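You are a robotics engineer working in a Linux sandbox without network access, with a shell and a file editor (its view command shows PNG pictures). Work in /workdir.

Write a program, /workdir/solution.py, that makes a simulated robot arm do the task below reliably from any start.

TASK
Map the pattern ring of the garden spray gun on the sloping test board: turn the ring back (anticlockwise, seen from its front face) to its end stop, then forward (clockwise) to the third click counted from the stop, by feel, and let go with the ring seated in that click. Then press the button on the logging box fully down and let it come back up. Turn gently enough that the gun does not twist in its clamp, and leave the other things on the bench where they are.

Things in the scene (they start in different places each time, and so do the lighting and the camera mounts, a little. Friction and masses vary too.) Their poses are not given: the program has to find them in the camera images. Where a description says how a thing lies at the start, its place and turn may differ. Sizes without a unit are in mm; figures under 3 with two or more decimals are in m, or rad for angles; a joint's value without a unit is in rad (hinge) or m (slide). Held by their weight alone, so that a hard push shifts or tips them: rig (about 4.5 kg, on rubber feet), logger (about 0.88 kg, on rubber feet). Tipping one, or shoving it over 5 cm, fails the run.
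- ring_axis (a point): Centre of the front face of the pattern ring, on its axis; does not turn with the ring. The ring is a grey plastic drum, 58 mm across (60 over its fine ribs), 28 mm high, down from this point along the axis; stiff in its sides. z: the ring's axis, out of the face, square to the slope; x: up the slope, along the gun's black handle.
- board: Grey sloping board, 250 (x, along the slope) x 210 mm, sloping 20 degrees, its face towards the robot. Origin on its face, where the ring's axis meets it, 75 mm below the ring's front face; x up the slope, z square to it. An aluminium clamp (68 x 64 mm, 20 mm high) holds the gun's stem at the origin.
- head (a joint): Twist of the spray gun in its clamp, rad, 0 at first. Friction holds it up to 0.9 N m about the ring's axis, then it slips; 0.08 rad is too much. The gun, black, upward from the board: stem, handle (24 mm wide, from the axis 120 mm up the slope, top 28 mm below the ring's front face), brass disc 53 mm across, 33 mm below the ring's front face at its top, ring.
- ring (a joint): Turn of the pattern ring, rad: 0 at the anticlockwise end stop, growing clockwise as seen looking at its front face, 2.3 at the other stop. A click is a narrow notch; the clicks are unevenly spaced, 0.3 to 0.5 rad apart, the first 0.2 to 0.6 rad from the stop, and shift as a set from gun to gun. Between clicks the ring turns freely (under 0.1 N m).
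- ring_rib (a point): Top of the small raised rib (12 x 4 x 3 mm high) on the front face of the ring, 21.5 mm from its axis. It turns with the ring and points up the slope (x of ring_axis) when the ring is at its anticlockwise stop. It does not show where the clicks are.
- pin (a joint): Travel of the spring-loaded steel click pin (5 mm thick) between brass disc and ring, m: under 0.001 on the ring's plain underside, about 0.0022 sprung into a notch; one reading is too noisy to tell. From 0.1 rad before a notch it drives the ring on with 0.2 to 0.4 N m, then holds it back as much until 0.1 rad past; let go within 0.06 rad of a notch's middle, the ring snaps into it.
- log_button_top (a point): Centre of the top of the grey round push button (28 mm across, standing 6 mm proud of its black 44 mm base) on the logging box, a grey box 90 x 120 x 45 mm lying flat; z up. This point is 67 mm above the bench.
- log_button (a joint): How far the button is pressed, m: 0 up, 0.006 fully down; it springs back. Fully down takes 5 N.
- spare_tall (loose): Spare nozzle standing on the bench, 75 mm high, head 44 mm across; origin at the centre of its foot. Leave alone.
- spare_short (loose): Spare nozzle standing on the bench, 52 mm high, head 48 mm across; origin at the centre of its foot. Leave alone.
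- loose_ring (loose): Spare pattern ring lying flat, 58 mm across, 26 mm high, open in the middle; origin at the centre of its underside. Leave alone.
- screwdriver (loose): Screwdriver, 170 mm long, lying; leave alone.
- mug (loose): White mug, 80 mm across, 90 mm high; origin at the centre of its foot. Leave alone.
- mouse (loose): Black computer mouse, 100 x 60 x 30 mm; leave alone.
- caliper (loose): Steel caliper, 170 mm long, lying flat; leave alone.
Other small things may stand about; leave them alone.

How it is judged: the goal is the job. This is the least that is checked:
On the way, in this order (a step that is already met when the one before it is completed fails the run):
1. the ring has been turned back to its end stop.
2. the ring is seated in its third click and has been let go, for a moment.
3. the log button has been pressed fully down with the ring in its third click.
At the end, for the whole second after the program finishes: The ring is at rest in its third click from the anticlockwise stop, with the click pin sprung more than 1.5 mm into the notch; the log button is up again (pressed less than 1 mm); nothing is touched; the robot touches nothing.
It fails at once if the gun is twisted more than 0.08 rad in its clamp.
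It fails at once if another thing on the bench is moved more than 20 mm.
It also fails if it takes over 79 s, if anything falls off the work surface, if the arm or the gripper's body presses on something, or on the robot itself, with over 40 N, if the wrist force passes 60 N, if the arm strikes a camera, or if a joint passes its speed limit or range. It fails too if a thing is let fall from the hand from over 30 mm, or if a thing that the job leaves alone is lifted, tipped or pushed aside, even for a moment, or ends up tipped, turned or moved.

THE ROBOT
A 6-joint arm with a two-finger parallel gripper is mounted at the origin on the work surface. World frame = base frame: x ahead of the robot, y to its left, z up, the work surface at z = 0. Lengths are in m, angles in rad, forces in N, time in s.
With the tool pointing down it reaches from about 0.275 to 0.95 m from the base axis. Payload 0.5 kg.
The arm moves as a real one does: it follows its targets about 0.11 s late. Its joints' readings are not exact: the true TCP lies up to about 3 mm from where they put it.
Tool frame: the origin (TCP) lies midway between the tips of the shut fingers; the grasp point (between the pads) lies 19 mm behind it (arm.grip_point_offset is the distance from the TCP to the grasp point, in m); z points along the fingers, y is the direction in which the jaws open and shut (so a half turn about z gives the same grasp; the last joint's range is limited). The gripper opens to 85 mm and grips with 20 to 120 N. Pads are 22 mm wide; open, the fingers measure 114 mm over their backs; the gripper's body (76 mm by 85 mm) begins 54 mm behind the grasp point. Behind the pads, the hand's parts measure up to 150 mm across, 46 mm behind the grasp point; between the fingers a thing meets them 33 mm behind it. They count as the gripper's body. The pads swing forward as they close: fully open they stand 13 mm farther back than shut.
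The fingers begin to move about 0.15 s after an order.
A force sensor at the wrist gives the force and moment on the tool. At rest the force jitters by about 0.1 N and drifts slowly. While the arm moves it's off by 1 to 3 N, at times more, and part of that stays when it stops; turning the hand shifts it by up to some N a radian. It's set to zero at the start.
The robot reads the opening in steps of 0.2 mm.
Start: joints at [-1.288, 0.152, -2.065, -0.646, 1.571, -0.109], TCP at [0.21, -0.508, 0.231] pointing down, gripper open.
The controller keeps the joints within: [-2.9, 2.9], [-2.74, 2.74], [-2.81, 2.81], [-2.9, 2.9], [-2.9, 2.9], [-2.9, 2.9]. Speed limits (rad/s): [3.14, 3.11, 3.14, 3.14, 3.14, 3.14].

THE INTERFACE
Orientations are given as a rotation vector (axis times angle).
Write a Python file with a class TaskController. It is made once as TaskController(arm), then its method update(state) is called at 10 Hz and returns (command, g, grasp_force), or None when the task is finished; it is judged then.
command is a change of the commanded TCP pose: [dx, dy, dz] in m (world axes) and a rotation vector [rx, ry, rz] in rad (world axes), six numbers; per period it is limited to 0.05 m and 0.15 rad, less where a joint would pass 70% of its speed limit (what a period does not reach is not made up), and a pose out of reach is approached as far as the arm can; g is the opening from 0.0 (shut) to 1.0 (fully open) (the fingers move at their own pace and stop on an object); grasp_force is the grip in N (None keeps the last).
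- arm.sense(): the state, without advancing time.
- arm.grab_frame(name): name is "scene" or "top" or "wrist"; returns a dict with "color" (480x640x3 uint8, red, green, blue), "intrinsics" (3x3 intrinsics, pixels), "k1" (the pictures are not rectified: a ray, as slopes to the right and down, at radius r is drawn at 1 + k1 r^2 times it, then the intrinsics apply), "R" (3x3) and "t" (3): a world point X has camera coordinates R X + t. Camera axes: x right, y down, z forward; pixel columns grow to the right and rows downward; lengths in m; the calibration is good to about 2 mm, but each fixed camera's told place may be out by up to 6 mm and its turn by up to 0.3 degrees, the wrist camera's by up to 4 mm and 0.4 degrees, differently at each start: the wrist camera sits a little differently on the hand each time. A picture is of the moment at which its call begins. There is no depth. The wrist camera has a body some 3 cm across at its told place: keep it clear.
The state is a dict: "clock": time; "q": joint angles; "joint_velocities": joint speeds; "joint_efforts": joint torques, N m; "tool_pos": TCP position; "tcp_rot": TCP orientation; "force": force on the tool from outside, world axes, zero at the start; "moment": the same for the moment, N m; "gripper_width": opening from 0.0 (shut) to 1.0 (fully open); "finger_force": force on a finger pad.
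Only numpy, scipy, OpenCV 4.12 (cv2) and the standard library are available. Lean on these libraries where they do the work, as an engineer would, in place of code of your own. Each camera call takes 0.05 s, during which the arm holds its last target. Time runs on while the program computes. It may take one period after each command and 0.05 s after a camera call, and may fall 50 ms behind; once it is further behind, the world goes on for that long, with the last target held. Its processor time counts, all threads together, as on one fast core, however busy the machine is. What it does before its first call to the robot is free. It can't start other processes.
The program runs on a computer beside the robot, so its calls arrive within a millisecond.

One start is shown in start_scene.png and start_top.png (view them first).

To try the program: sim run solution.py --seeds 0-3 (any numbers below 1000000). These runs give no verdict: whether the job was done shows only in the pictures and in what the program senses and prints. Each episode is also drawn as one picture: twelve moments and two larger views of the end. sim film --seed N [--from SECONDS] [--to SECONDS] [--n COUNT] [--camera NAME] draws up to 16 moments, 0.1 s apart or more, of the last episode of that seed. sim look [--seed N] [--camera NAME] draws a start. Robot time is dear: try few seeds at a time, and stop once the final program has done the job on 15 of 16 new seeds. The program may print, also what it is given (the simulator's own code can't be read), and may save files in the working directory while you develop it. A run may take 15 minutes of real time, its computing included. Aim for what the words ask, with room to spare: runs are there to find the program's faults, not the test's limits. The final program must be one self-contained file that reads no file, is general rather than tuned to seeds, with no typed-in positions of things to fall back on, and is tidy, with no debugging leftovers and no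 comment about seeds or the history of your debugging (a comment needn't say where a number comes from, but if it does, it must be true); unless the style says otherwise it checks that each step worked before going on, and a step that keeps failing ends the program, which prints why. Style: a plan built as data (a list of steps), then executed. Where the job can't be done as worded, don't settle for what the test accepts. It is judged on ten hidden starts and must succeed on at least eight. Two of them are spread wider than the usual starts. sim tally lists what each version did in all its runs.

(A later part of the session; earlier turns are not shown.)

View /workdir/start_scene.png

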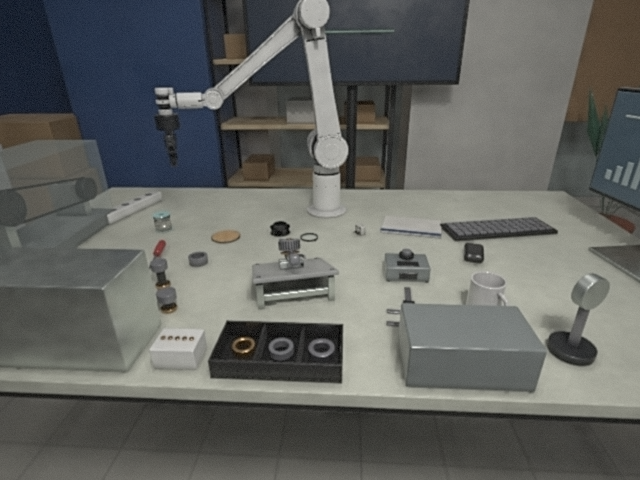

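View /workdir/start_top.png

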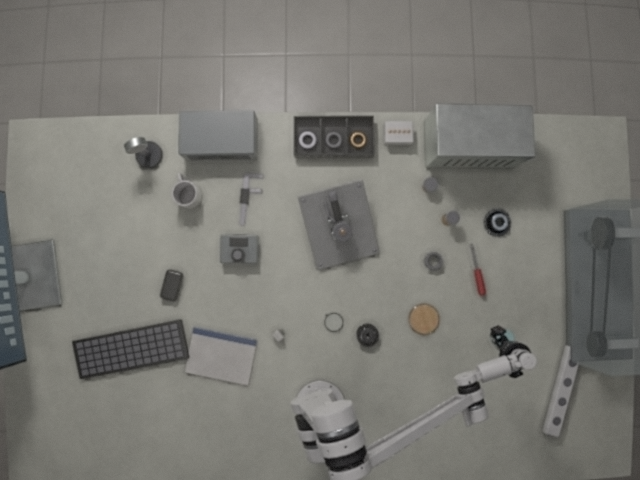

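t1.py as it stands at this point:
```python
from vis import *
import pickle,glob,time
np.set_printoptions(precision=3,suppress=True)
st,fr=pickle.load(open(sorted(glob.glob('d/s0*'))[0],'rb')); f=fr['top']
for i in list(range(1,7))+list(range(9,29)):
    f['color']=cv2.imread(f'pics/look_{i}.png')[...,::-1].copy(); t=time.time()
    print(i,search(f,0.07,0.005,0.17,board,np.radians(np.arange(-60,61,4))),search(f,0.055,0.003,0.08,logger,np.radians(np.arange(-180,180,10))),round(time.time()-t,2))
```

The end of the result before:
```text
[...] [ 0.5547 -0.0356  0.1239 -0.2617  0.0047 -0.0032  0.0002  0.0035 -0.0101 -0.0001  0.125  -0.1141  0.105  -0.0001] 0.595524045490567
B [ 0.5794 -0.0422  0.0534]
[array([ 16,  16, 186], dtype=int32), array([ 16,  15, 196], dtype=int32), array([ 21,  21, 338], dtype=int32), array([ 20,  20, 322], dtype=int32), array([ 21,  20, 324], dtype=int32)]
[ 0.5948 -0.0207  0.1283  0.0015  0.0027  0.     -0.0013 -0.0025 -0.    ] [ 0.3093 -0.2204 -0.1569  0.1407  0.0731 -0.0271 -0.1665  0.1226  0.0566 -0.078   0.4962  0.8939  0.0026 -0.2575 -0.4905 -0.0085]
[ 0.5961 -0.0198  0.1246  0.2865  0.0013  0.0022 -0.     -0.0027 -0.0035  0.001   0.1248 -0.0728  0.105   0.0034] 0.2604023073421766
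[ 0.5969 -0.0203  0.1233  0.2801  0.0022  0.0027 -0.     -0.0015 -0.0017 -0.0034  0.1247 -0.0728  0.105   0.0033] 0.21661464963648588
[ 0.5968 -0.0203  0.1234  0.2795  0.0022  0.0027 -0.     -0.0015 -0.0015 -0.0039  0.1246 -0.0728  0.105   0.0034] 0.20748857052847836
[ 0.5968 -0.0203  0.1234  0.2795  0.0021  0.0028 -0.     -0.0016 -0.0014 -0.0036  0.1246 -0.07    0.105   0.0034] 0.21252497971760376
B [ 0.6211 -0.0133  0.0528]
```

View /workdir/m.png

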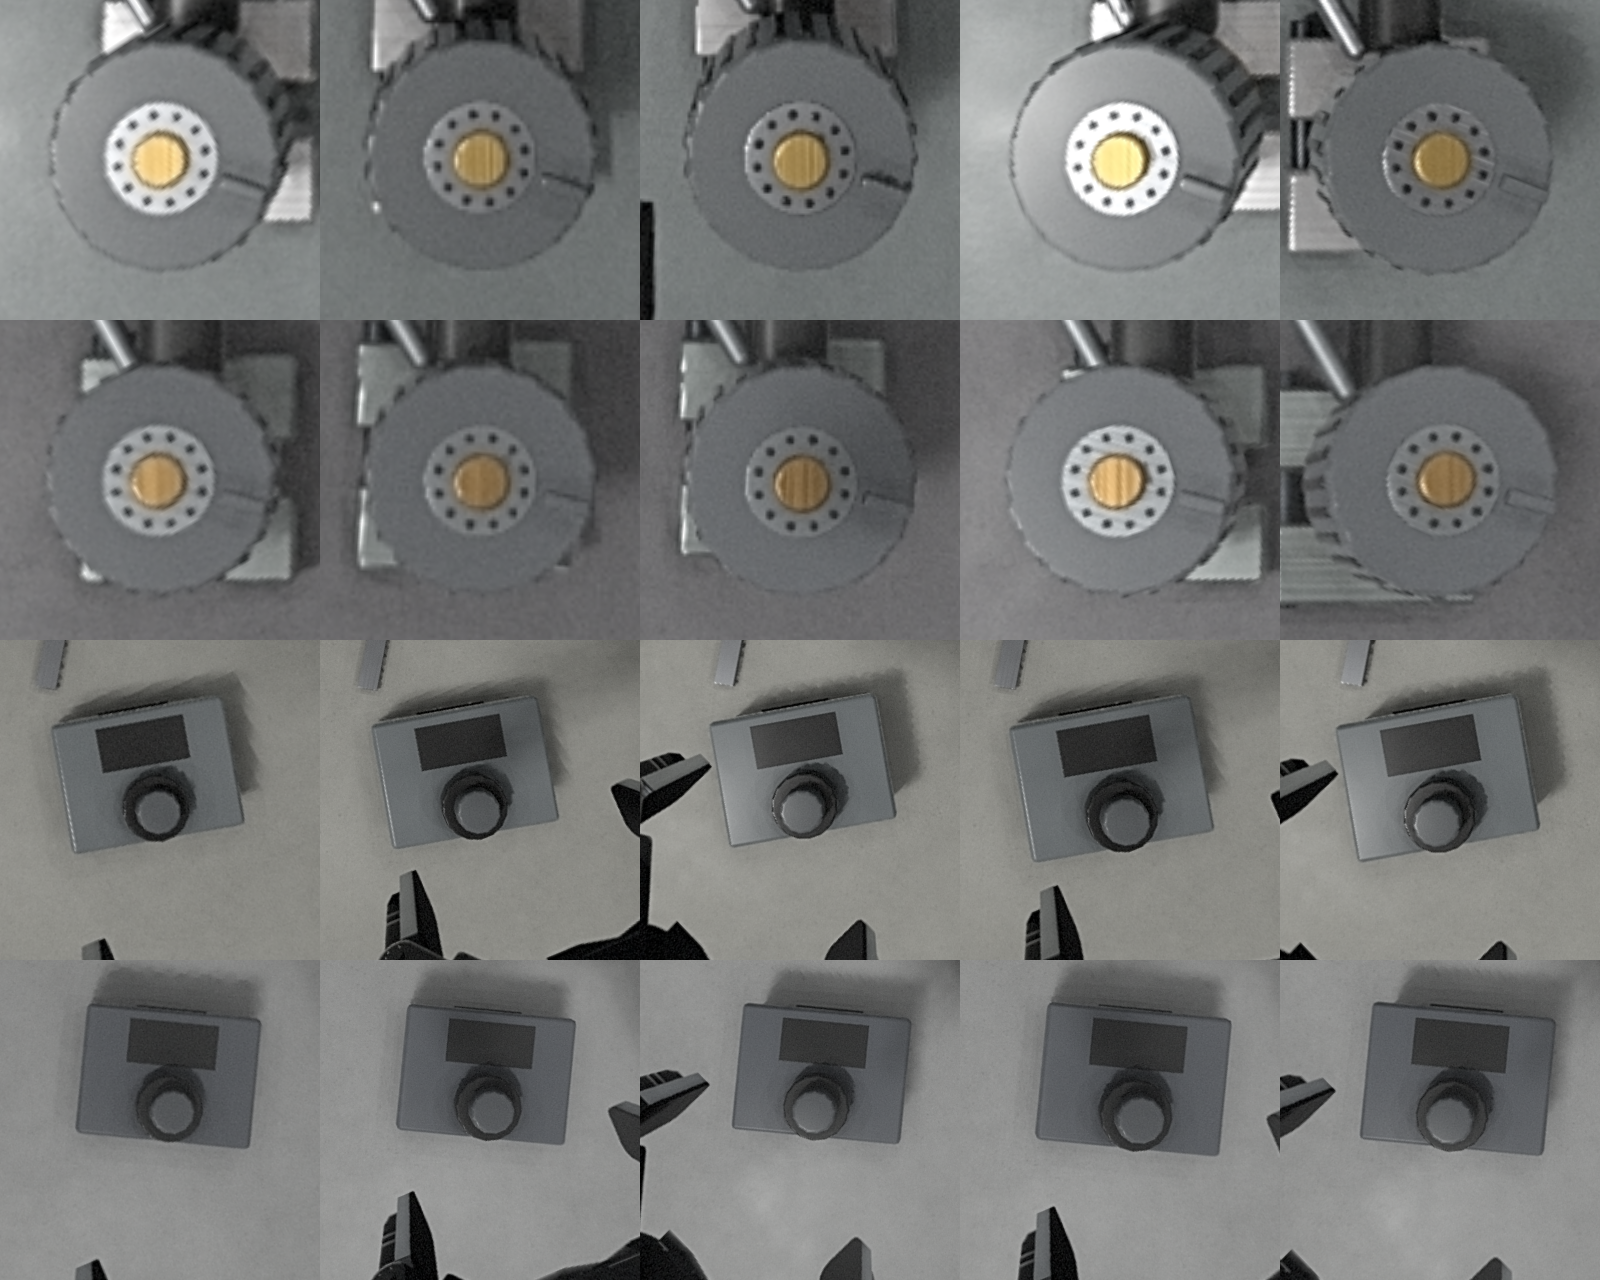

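```bash
cd /workdir; cat > solution.py <<'E'
"""Map the spray gun's pattern ring: back to its stop, on to the third click, then log it.

The top camera finds the rig and the logger, the wrist camera measures them, and the
stop, the clicks and the button are felt with the wrist's force sensor. PLAN, at the
end, lists the steps; each is a generator that yields one command per control period.
"""
from collections import namedtuple

import cv2
import numpy as np
from scipy.ndimage import gaussian_filter1d
from scipy.optimize import least_squares
from scipy.spatial.transform import Rotation

PERIOD = 0.1
DOWN = Rotation.from_euler("x", np.pi)

# Shapes of the things, m and rad.
SLOPE = np.radians(20)
BOARD_HALF = (0.125, 0.105)
BOARD_HEIGHT = 0.053          # centre of the board's face above the bench
RING_ABOVE_BOARD = 0.075
RING_DIAMETER = 0.059
RING_TRAVEL = 2.3
BOSS_HEIGHT = 0.003           # brass boss in the middle of the ring's face
RIB_HEIGHT = 0.003
BUTTON_HEIGHT = 0.067
BUTTON_TRAVEL = 0.006
FULL_OPENING = 0.085

# Gripping and turning. A "spin" is the hand's turn about the ring's axis, anticlockwise.
RING_VIEWS = [(0.09, 1.2), (0.05, 0.0), (0.05, -1.2)]   # (height over the ring, spin)
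SPIN_AT_STOP = 1.0
HOVER = 0.03
GRIP_DEPTH = 0.023
GRIP_FORCE = 40.0
WANTED_CLICK = 3
STOP_TORQUE = 0.5
CLICK_TORQUE = 0.1

PRESS_FORCE = 11.0


class StepFailed(Exception):
    """A step's check did not pass."""


def require(condition, reason):
    if not condition:
        raise StepFailed(reason)


# ------------------------------------------------------------------ vision

def project(frame, points):
    """Pixels at which world points are drawn."""
    cam = points @ frame["R"].T + frame["t"]
    slopes = cam[..., :2] / cam[..., 2:]
    slopes = slopes * (1 + frame["k1"] * (slopes ** 2).sum(-1, keepdims=True))
    return slopes * np.diag(frame["intrinsics"])[:2] + frame["intrinsics"][:2, 2]


def sample(image, pixels):
    return cv2.remap(image, pixels.astype(np.float32), None, cv2.INTER_LINEAR,
                     borderMode=cv2.BORDER_REPLICATE)


def log_grey(frame):
    """Brightness on a log scale, so that contrast does not depend on the light's strength."""
    return np.log(cv2.cvtColor(frame["color"], cv2.COLOR_RGB2GRAY).astype(np.float32) + 10)


def remounted(frame, mount):
    """The wrist frame with its camera shifted by mount[:3] and turned by mount[3:]."""
    turn = Rotation.from_rotvec(mount[3:]).as_matrix()
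    return dict(frame, R=turn @ frame["R"], t=turn @ (frame["t"] - mount[:3]))


def board_pattern(u, v):
    """Shades of the rig seen from above, about the board's centre."""
    shade = -0.5 * ((abs(u) < BOARD_HALF[0] * np.cos(SLOPE)) & (abs(v) < BOARD_HALF[1]))
    shade[(u > 0.005) & (u < 0.08) & (abs(v) < 0.012)] = -1.1
    return shade


def logger_pattern(u, v):
    """Shades of the logger seen from above, about its button."""
    shade = -0.4 * ((abs(u - 0.018) < 0.045) & (abs(v) < 0.06))
    shade[abs(np.hypot(u, v) - 0.0175) < 0.0045] = -1.2
    shade[(abs(u - 0.039) < 0.015) & (abs(v) < 0.03)] = -1.1
    return shade


Match = namedtuple("Match", "score xy yaw")


def match_pattern(frame, pattern, radius, height, centre, reach, step, yaws):
    """Best fit of a flat pattern at the given height, within reach of centre."""
    def edges(image):
        image = image.astype(np.float32)
        return cv2.GaussianBlur(image, (0, 0), 1) - cv2.GaussianBlur(image, (0, 0), 3)

    def grid(half):
        ticks = np.arange(-round(half / step), round(half / step) + 1) * step
        return np.meshgrid(ticks, ticks, indexing="ij")

    x, y = grid(reach + radius)
    plane = np.dstack([x + centre[0], y + centre[1], np.full_like(x, height)])
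    view = edges(sample(log_grey(frame), project(frame, plane)))
    u, v = grid(radius)
    middle = len(u) // 2
    matches = []
    for yaw in yaws:
        c, s = np.cos(yaw), np.sin(yaw)
        scores = cv2.matchTemplate(view, edges(pattern(c * u + s * v, c * v - s * u)),
                                   cv2.TM_CCOEFF_NORMED)
        _, score, _, (col, row) = cv2.minMaxLoc(scores)
        matches.append(Match(score, plane[row + middle, col + middle, :2], yaw))
    return max(matches, key=lambda match: match.score)


def find_rig(frame):
    return match_pattern(frame, board_pattern, 0.17, BOARD_HEIGHT, (0.5, 0), 0.55, 0.004,
                         np.radians(np.arange(-75, 76, 2.5)))


def find_logger(frame):
    return match_pattern(frame, logger_pattern, 0.09, BUTTON_HEIGHT - 0.012, (0.5, 0), 0.6,
                         0.003, np.radians(np.arange(-180, 180, 7.5)))


class Ring(namedtuple("Ring", "centre yaw")):
    """The frame of the ring's front face: x up the slope, z out of the face."""

    @property
    def axes(self):
        return Rotation.from_euler("ZY", [self.yaw, -SLOPE])

    def at(self, local):
        return self.centre + np.asarray(local) @ self.axes.as_matrix().T

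    def hand(self, spin):
        return self.axes * Rotation.from_euler("z", spin) * DOWN


def find_boss(frame, ring):
    """Pixel of the centre of the brass boss."""
    rgb = cv2.GaussianBlur(frame["color"].astype(np.float32), (0, 0), 1)
    brass = (rgb[..., 0] - rgb[..., 2]) / (rgb[..., 0] + 10) > 0.2
    _, _, stats, centres = cv2.connectedComponentsWithStats(brass.astype(np.uint8))
    misses = np.linalg.norm(centres - project(frame, ring.centre), axis=1)
    misses[(stats[:, cv2.CC_STAT_AREA] < 80) | (stats[:, cv2.CC_STAT_AREA] > 1500)] = np.inf
    require(misses.min() < 60, "the ring's brass boss is not in the wrist picture")
    return centres[misses.argmin()]


def board_outline(count=25):
    """Points on the board's edges and the directions along them, in the ring's frame."""
    corners = np.c_[np.array([[1, 1], [1, -1], [-1, -1], [-1, 1]]) * BOARD_HALF,
                    np.full(4, -RING_ABOVE_BOARD)]
    sides = np.roll(corners, -1, axis=0) - corners
    points = corners[:, None] + np.linspace(0.06, 0.94, count)[:, None] * sides[:, None]
    along = sides / np.linalg.norm(sides, axis=1, keepdims=True)
    return points.reshape(-1, 3), np.repeat(along, count, axis=0)


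def find_edges(frame, points, ahead, reach):
    """The strongest edge within reach (pixels) of each point, and its normal."""
    pixels = project(frame, points)
    normals = (project(frame, ahead) - pixels)[:, ::-1] * [1, -1]
    normals /= np.linalg.norm(normals, axis=1, keepdims=True)
    lines = pixels[:, None] + np.arange(-reach, reach + 0.1, 0.25)[:, None] * normals[:, None]
    profiles = sample(cv2.GaussianBlur(log_grey(frame), (0, 0), 1), lines)
    strongest = abs(gaussian_filter1d(profiles, 2, order=1, mode="nearest")).argmax(axis=1)
    return lines[np.arange(len(lines)), strongest], normals


def fit_ring(frames, guess):
    """Fit the ring's pose and the wrist camera's mounting error to the boss and board edges.

    Returns the ring, the mount, the share of edge points that agree and the boss's
    largest miss in pixels.
    """
    outline, along = board_outline()
    bosses = [find_boss(frame, guess) for frame in frames]

    def unpack(x):
        return Ring(x[:3], x[3]), [remounted(frame, x[4:]) for frame in frames]

    def misses(x, edges):
        ring, views = unpack(x)
        boss = [project(view, ring.at([0, 0, BOSS_HEIGHT])) - seen
                for view, seen in zip(views, bosses)]
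        edge = [((project(view, ring.at(outline)) - seen) * normals).sum(axis=1)
                for view, (seen, normals) in zip(views, edges)]
        return np.ravel(boss), np.ravel(edge)

    def residuals(x, edges):
        boss, edge = misses(x, edges)
        return np.r_[2 * boss, np.arctan(edge), x[4:7] / 0.002, x[7:] / 0.004,
                     (x[2] - guess.centre[2]) / 0.003, (x[3] - guess.yaw) / 0.05]

    x = least_squares(residuals, np.r_[guess.centre, guess.yaw, np.zeros(6)], args=([],),
                      x_scale=0.01).x
    for reach in (12, 6, 3):
        ring, views = unpack(x)
        edges = [find_edges(view, ring.at(outline), ring.at(outline + 0.001 * along), reach)
                 for view in views]
        x = least_squares(residuals, x, args=(edges,), x_scale=0.01, max_nfev=25).x
    boss, edge = misses(x, edges)
    return unpack(x)[0], x[4:], np.mean(abs(edge) < 1), abs(boss).max()


def find_rib(frames, ring):
    """The ring's turn as shown by the two long edges of its rib, and how clearly they stand out."""
    turns = np.arange(-0.4, RING_TRAVEL + 0.4, 0.01)
    radial, across, turn = np.meshgrid(np.linspace(0.017, 0.026, 10), np.linspace(-0.004, 0.004, 17),
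                                       turns, indexing="ij")
    local = np.stack([radial * np.cos(turn) + across * np.sin(turn),
                      across * np.cos(turn) - radial * np.sin(turn),
                      np.full_like(turn, RIB_HEIGHT)], axis=-1)
    points = ring.at(local.reshape(-1, len(turns), 3))
    sides = 0
    for frame in frames:
        profiles = sample(log_grey(frame), project(frame, points)).reshape(turn.shape).mean(axis=0)
        contrast = gaussian_filter1d(abs(np.gradient(profiles, axis=0)), 1, axis=0)
        sides = sides + contrast[[4, 12]] / np.median(contrast)
    score = gaussian_filter1d(np.sqrt(sides.prod(axis=0)), 2) / len(frames)
    return turns[score.argmax()], score.max()
E
cat > t3.py <<'E'
from solution import *
import pickle,glob,time
np.set_printoptions(precision=4,suppress=True,linewidth=150)
st,fr=pickle.load(open(sorted(glob.glob('d/s0*'))[0],'rb')); f=fr['top']
for i in list(range(1,7))+list(range(9,29)):
    f['color']=cv2.imread(f'pics/look_{i}.png')[...,::-1].copy(); t=time.time()
    a,b=find_rig(f),find_logger(f)
    print(i,np.r_[a.score,a.xy,a.yaw],np.r_[b.score,b.xy,b.yaw],round(time.time()-t,2))
for k,p in enumerate(sorted(glob.glob('d/p1*'))):
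    b,l,rec=pickle.load(open(p,'rb')); V=[r[2] for r in rec if r[0]=='ring']
    m=find_rig(rec[0][2]); g=Ring(np.r_[m.xy,BOARD_HEIGHT],m.yaw); g=Ring(g.at([0,0,0.075]),m.yaw); print(g)
    for sel in ([0,1,2,3,4],[2,3,4],[0,2,4],[1,3,4]):
        t=time.time(); F=[V[i] for i in sel]; r=fit_ring(F,g); print(r,find_rib([remounted(f,r[1]) for f in F],r[0]),time.time()-t)
    print([np.round(find_rib([remounted(f,r[1])],r[0]),2) for f in V])
    L=find_logger(rec[0][2]); print(L)
    for f in [r[2] for r in rec if r[0]=='log']:
        print(match_pattern(remounted(f,r[1]),logger_pattern,0.08,0.058,L.xy,0.03,0.001,L.yaw+np.radians(np.arange(-10,11,2.5))))
E
python3 t3.py
```

```text
1 [0.3121 0.16   0.516  0.1745] [0.6346 0.533  0.243  0.1309] 0.27
2 [ 0.3471  0.624  -0.024   0.2618] [ 0.7383  0.491   0.204  -0.1309] 0.25
3 [ 0.6431  0.512  -0.144  -0.3491] [ 0.6933  0.485   0.285  -0.3927] 0.26
4 [ 0.4986  0.6    -0.176   0.0436] [ 0.6726  0.458   0.228  -0.3927] 0.25
5 [ 0.3486  0.604  -0.04   -0.0436] [0.7481 0.434  0.159  0.2618] 0.25
6 [ 0.3333  0.34    0.236  -0.1745] [ 0.4986  0.389   0.303  -0.3927] 0.25
9 [ 0.3513  0.616  -0.156   0.1745] [0.741  0.578  0.192  0.1309] 0.25
10 [ 0.4138  0.632  -0.068  -0.1745] [0.8097 0.425  0.267  0.2618] 0.25
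11 [ 0.3272  0.924   0.3    -0.0436] [ 0.7497  0.527   0.234  -0.2618] 0.25
12 [0.3526 1.048  0.552  0.    ] [0.7323 0.512  0.252  0.2618] 0.25
13 [0.3198 0.204  0.52   0.1745] [0.545  0.503  0.243  0.1309] 0.25
14 [0.3977 1.052  0.48   0.    ] [ 0.702   0.407   0.33   -0.2618] 0.25
15 [ 0.4934  0.564  -0.004  -0.1309] [ 0.7392  0.5     0.255  -0.2618] 0.25
16 [ 0.3781  0.64   -0.012   0.    ] [ 0.5363  0.455   0.336  -0.2618] 0.25
17 [ 0.5331  0.608  -0.06    0.2182] [0.6727 0.548  0.318  0.2618] 0.26
18 [ 0.5554  0.596  -0.108  -0.3491] [0.755 0.5   0.264 0.   ] 0.25
19 [0.3523 1.036  0.516  0.    ] [ 0.8386  0.494   0.147  -0.1309] 0.25
20 [ 0.3136  0.424  -0.372  -1.2654] [0.6306 0.431  0.207  0.1309] 0.26
21 [ 0.3938  0.552  -0.028  -0.2182] [ 0.7797  0.527   0.189  -0.1309] 0.25
22 [ 0.5561  0.524  -0.064  -0.3054] [0.81   0.419  0.303  0.1309] 0.26
23 [0.3577 0.924  0.312  0.    ] [0.7927 0.467  0.171  0.2618] 0.26
24 [ 0.3573  0.616  -0.06   -0.1745] [ 0.5897  0.458   0.33   -0.3927] 0.26
25 [ 0.5104  0.6    -0.068   0.3054] [0.7057 0.482  0.24   0.2618] 0.26
26 [ 0.6268  0.6    -0.104  -0.3491] [ 0.773   0.563   0.306  -0.2618] 0.27
27 [ 0.5609  0.528  -0.056   0.1309] [ 0.6709  0.473   0.228  -0.5236] 0.26
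28 [ 0.4903  0.576  -0.164  -0.2618] [0.6768 0.491  0.201  0.    ] 0.26
Ring(centre=array([0.1347, 0.5115, 0.1235]), yaw=np.float64(0.17453292519943295))
Traceback (most recent call last):
  File "/workdir/t3.py", line 13, in <module>
    t=time.time(); F=[V[i] for i in sel]; r=fit_ring(F,g); print(r,find_rib([remounted(f,r[1]) for f in F],r[0]),time.time()-t)
                                            ~~~~~~~~^^^^^
  File "/workdir/solution.py", line 185, in fit_ring
    bosses = [find_boss(frame, guess) for frame in frames]
              ~~~~~~~~~^^^^^^^^^^^^^^
  File "/workdir/solution.py", line 153, in find_boss
    require(misses.min() < 60, "the ring's brass boss is not in the wrist picture")
    ~~~~~~~^^^^^^^^^^^^^^^^^^^^^^^^^^^^^^^^^^^^^^^^^^^^^^^^^^^^^^^^^^^^^^^^^^^^^^^^
  File "/workdir/solution.py", line 50, in require
    raise StepFailed(reason)
solution.StepFailed: the ring's brass boss is not in the wrist picture
```

```bash
cd /workdir; python3 - <<'E'
import re
s=open('solution.py').read()
a=s.index('def board_pattern'); b=s.index('def logger_pattern'); s=s[:a]+s[b:]
a=s.index('Match = named'); b=s.index('class Ring(')
s=s[:a]+'''Match = namedtuple("Match", "score xy yaw")


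def match_logger(frame, centre, reach, step, yaws):
    """Best fit of the logger's pattern with its button within reach of centre."""
    def edges(image):
        image = image.astype(np.float32)
        return cv2.GaussianBlur(image, (0, 0), 1) - cv2.GaussianBlur(image, (0, 0), 0.009 / step)

    radius = 0.09
    plane = level_grid(centre, reach + radius, step, BUTTON_HEIGHT - 0.01)
    view = edges(sample(log_grey(frame), project(frame, plane)))
    u, v, _ = np.moveaxis(level_grid((0, 0), radius, step, 0), -1, 0)
    middle = len(u) // 2
    matches = []
    for yaw in yaws:
        c, s = np.cos(yaw), np.sin(yaw)
        scores = cv2.matchTemplate(view, edges(logger_pattern(c * u + s * v, c * v - s * u)),
                                   cv2.TM_CCOEFF_NORMED)
        _, score, _, (col, row) = cv2.minMaxLoc(scores)
        matches.append(Match(score, plane[row + middle, col + middle, :2], yaw))
    return max(matches, key=lambda match: match.score)


'''+s[b:]
s=s.replace('''def logger_pattern''','''def level_grid(centre, half, step, height):
    """A square of world points at one height."""
    ticks = np.arange(-round(half / step), round(half / step) + 1) * step
    x, y = np.meshgrid(centre[0] + ticks, centre[1] + ticks, indexing="ij")
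    return np.dstack([x, y, np.full_like(x, height)])


def brassiness(frame):
    rgb = cv2.GaussianBlur(frame["color"].astype(np.float32), (0, 0), 1)
    return (rgb[..., 0] - rgb[..., 2]) / (rgb[..., 0] + 10)


def logger_pattern''')
s=s.replace('''    rgb = cv2.GaussianBlur(frame["color"].astype(np.float32), (0, 0), 1)
    brass = (rgb[..., 0] - rgb[..., 2]) / (rgb[..., 0] + 10) > 0.2
''','''    brass = brassiness(frame) > 0.2
''')
s=s.replace('''def find_edges''','''def find_rig(frame):
    """The brass spot in the top picture that has the board's outline round it, with its score."""
    plane = level_grid((0.5, 0), 0.6, 0.003, RING_HEIGHT)
    spots = sample(brassiness(frame), project(frame, plane))
    spots = spots - cv2.GaussianBlur(spots, (0, 0), 4)
    peaks = spots == maximum_filter(spots, 9)
    candidates = plane[peaks][np.argsort(-spots[peaks])[:40]]

    grey = cv2.GaussianBlur(log_grey(frame), (0, 0), 0.8)
    outline, along = board_outline()
    inward = np.cross(along, [0, 0, 0.004])
    shifts = level_grid((0, 0), 0.003, 0.003, 0).reshape(-1, 3)
    centres = (candidates[:, None] + shifts).reshape(-1, 1, 3)
    fits = []
    for yaw in np.radians(np.arange(-70, 71, 2)):
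        inside, outside = (sample(grey, project(frame, Ring(centres, yaw).at(outline + step)))
                           for step in (inward, -inward))
        sides = np.minimum(abs(outside - inside) / 0.15, 1).reshape(len(centres), 4, -1).mean(axis=2)
        scores = sides.prod(axis=1) ** 0.25
        fits.append((scores.max(), Ring(centres[scores.argmax(), 0], yaw)))
    return max(fits, key=lambda fit: fit[0])


def find_edges''')
s=s.replace("import gaussian_filter1d","import gaussian_filter1d, maximum_filter")
s=s.replace("BOARD_HEIGHT = 0.053          # centre of the board's face above the bench","RING_HEIGHT = 0.1235          # centre of the ring's face above the bench")
open('solution.py','w').write(s)
E
cat > t3.py <<'E'
from solution import *
import pickle,glob,time
np.set_printoptions(precision=4,suppress=True,linewidth=170)
st,fr=pickle.load(open(sorted(glob.glob('d/s0*'))[0],'rb')); f=fr['top']; ims=[]
def find_logger(f): return match_logger(f,(0.5,0),0.6,0.003,np.radians(np.arange(-180,180,7.5)))
for i in list(range(1,7))+list(range(9,29)):
    im=cv2.imread(f'pics/look_{i}.png'); f['color']=im[...,::-1].copy(); t=time.time()
    a,b=find_rig(f),find_logger(f)
    print(i,np.r_[a[0],a[1].centre,a[1].yaw],np.r_[b.score,b.xy,b.yaw],round(time.time()-t,2))
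    for p in project(f,np.vstack([a[1].at(board_outline(6)[0]),np.r_[b.xy,0.057]])): cv2.circle(im,tuple(np.round(p).astype(int)),1,(0,0,255),-1)
    ims.append(im[140:330,180:450])
ims+=ims[:2]; cv2.imwrite('m.png',np.vstack([np.hstack(ims[i:i+7]) for i in range(0,28,7)]))
for k,p in enumerate(sorted(glob.glob('d/p1*'))):
    b,l,rec=pickle.load(open(p,'rb')); V=[r[2] for r in rec if r[0]=='ring']
    g=find_rig(rec[0][2])[1]; print(g)
    for sel in ([0,1,2,3,4],[2,3,4],[0,2,4],[1,3,4]):
        t=time.time(); F=[V[i] for i in sel]; r=fit_ring(F,g); print(np.r_[r[0].centre,r[0].yaw,r[1],r[2:],find_rib([remounted(f,r[1]) for f in F],r[0]),time.time()-t])
    print([np.round(find_rib([remounted(f,r[1])],r[0]),2) for f in V])
    L=find_logger(rec[0][2]); print(L)
    for f in [r[2] for r in rec if r[0]=='log']:
        print(match_logger(remounted(f,r[1]),L.xy,0.03,0.001,L.yaw+np.radians(np.arange(-10,11,2.5))))
E
python3 t3.py
```

View /workdir/m.png

```text
1 [ 0.7029  0.56   -0.033   0.1235 -0.2793] [0.6266 0.533  0.243  0.1309] 0.47
2 [ 0.7598  0.596  -0.027   0.1235  0.2793] [ 0.7402  0.491   0.204  -0.1309] 0.46
3 [ 0.9114  0.482  -0.132   0.1235 -0.3491] [ 0.6989  0.485   0.285  -0.3927] 0.46
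4 [ 0.8818  0.572  -0.171   0.1235  0.0349] [ 0.6777  0.458   0.228  -0.3927] 0.46
5 [ 0.6225  0.575  -0.039   0.1235 -0.1047] [0.7527 0.434  0.156  0.2618] 0.46
6 [ 0.8174  0.596  -0.024   0.1235 -0.1745] [ 0.5     0.389   0.303  -0.3927] 0.48
9 [ 0.6543  0.593  -0.159   0.1235  0.2094] [0.7381 0.578  0.192  0.1309] 0.47
10 [ 0.8867  0.614  -0.057   0.1235 -0.2094] [0.8038 0.425  0.267  0.2618] 0.48
11 [ 0.7224  0.542  -0.006   0.1235  0.2094] [ 0.7493  0.524   0.231  -0.1309] 0.48
12 [ 0.7182  0.623  -0.075   0.1235  0.2793] [0.7276 0.512  0.252  0.2618] 0.47
13 [ 0.6689  0.614  -0.093   0.1235 -0.2443] [0.5441 0.503  0.243  0.1309] 0.47
14 [ 0.717   0.539  -0.096   0.1235 -0.384 ] [ 0.6988  0.407   0.33   -0.2618] 0.47
15 [ 0.82    0.536  -0.006   0.1235 -0.1047] [ 0.7434  0.5     0.255  -0.2618] 0.46
16 [ 0.7781  0.611  -0.003   0.1235 -0.0698] [ 0.5413  0.455   0.336  -0.2618] 0.47
17 [ 0.9374  0.581  -0.072   0.1235  0.2443] [0.669  0.548  0.318  0.2618] 0.47
18 [ 0.924   0.569  -0.096   0.1235 -0.3491] [0.7493 0.5    0.264  0.    ] 0.45
19 [ 0.764   0.515  -0.114   0.1235  0.1745] [ 0.8401  0.494   0.147  -0.1309] 0.45
20 [ 0.6569  0.605  -0.099   0.1235 -0.0698] [0.6293 0.431  0.207  0.1309] 0.46
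21 [ 0.8759  0.524  -0.021   0.1235 -0.2443] [ 0.7829  0.527   0.189  -0.1309] 0.46
22 [ 0.8633  0.497  -0.06    0.1235 -0.3142] [0.8126 0.419  0.303  0.1309] 0.46
23 [ 0.8129  0.602  -0.087   0.1235 -0.0349] [0.7911 0.467  0.171  0.2618] 0.47
24 [ 0.9242  0.587  -0.048   0.1235 -0.1745] [ 0.5931  0.458   0.33   -0.3927] 0.47
25 [ 0.8535  0.572  -0.075   0.1235  0.2793] [0.7018 0.482  0.24   0.2618] 0.46
26 [ 0.9941  0.575  -0.093   0.1235 -0.3491] [ 0.7692  0.563   0.306  -0.2618] 0.46
27 [ 0.8244  0.5    -0.054   0.1235  0.1396] [ 0.6731  0.473   0.225  -0.3927] 0.46
28 [ 0.8531  0.548  -0.162   0.1235 -0.2094] [0.6804 0.491  0.198  0.1309] 0.49
Ring(centre=array([ 0.56  , -0.033 ,  0.1235]), yaw=np.float64(-0.2792526803190927))
[ 0.5551 -0.0358  0.1231 -0.2616 -0.0026 -0.0026 -0.0009 -0.0023 -0.0084  0.001   0.688   0.5864  1.87   16.1468  0.2177]
[ 0.5551 -0.0359  0.1233 -0.2622 -0.002  -0.0029 -0.0009 -0.0015 -0.0064 -0.0007  0.6267  0.6641  1.89   17.1125  0.1655]
[ 0.5552 -0.036   0.1233 -0.2615 -0.0017 -0.0023 -0.0007 -0.0036 -0.0059  0.0011  0.68    0.6587  1.87   14.9576  0.1162]
[ 0.555  -0.0358  0.1235 -0.2641 -0.0024 -0.0029 -0.0008 -0.0012 -0.0082 -0.0021  0.65    0.7736  1.88   16.3131  0.2035]
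[array([ 1.86, 20.15]), array([ 1.85, 11.17]), array([ 1.78, 17.86]), array([ 1.88, 25.99]), array([ 1.91, 12.8 ])]
Match(score=0.626554012298584, xy=array([0.533, 0.243]), yaw=np.float64(0.1308996938995747))
Match(score=0.4568015933036804, xy=array([0.528, 0.24 ]), yaw=np.float64(0.17453292519943295))
Match(score=0.2845917046070099, xy=array([0.528, 0.241]), yaw=np.float64(0.17453292519943295))
Match(score=0.19727404415607452, xy=array([0.532, 0.236]), yaw=np.float64(0.21816615649929116))
Ring(centre=array([ 0.59  , -0.015 ,  0.1235]), yaw=np.float64(0.2792526803190927))
[ 0.5966 -0.0205  0.1233  0.2803  0.0029 -0.0018 -0.0006 -0.0021 -0.0011 -0.0033  0.85    0.4701  1.81   10.3648  0.1351]
[ 0.5965 -0.0205  0.1232  0.2809  0.003  -0.0015 -0.0006 -0.0031 -0.0009 -0.0025  0.8767  0.5392  1.81   11.4939  0.0845]
[ 0.5967 -0.0205  0.1232  0.281   0.0028 -0.0014 -0.0005 -0.0036 -0.0019 -0.0028  0.8533  0.4202  1.81    9.0366  0.083 ]
[ 0.5965 -0.0205  0.1234  0.2808  0.0029 -0.0019 -0.0006 -0.0017 -0.0013 -0.0024  0.88    0.5156  1.8    12.2349  0.0859]
[array([1.79, 9.84]), array([1.79, 7.41]), array([1.68, 5.22]), array([ 1.81, 16.74]), array([ 1.81, 11.77])]
Match(score=0.7537737488746643, xy=array([0.485, 0.222]), yaw=np.float64(-0.1308996938995747))
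Match(score=0.5850481986999512, xy=array([0.493, 0.215]), yaw=np.float64(-0.08726646259971646))
Match(score=0.2940717339515686, xy=array([0.493, 0.215]), yaw=np.float64(-0.08726646259971646))
Match(score=0.38521504402160645, xy=array([0.494, 0.212]), yaw=np.float64(-0.08726646259971646))
```

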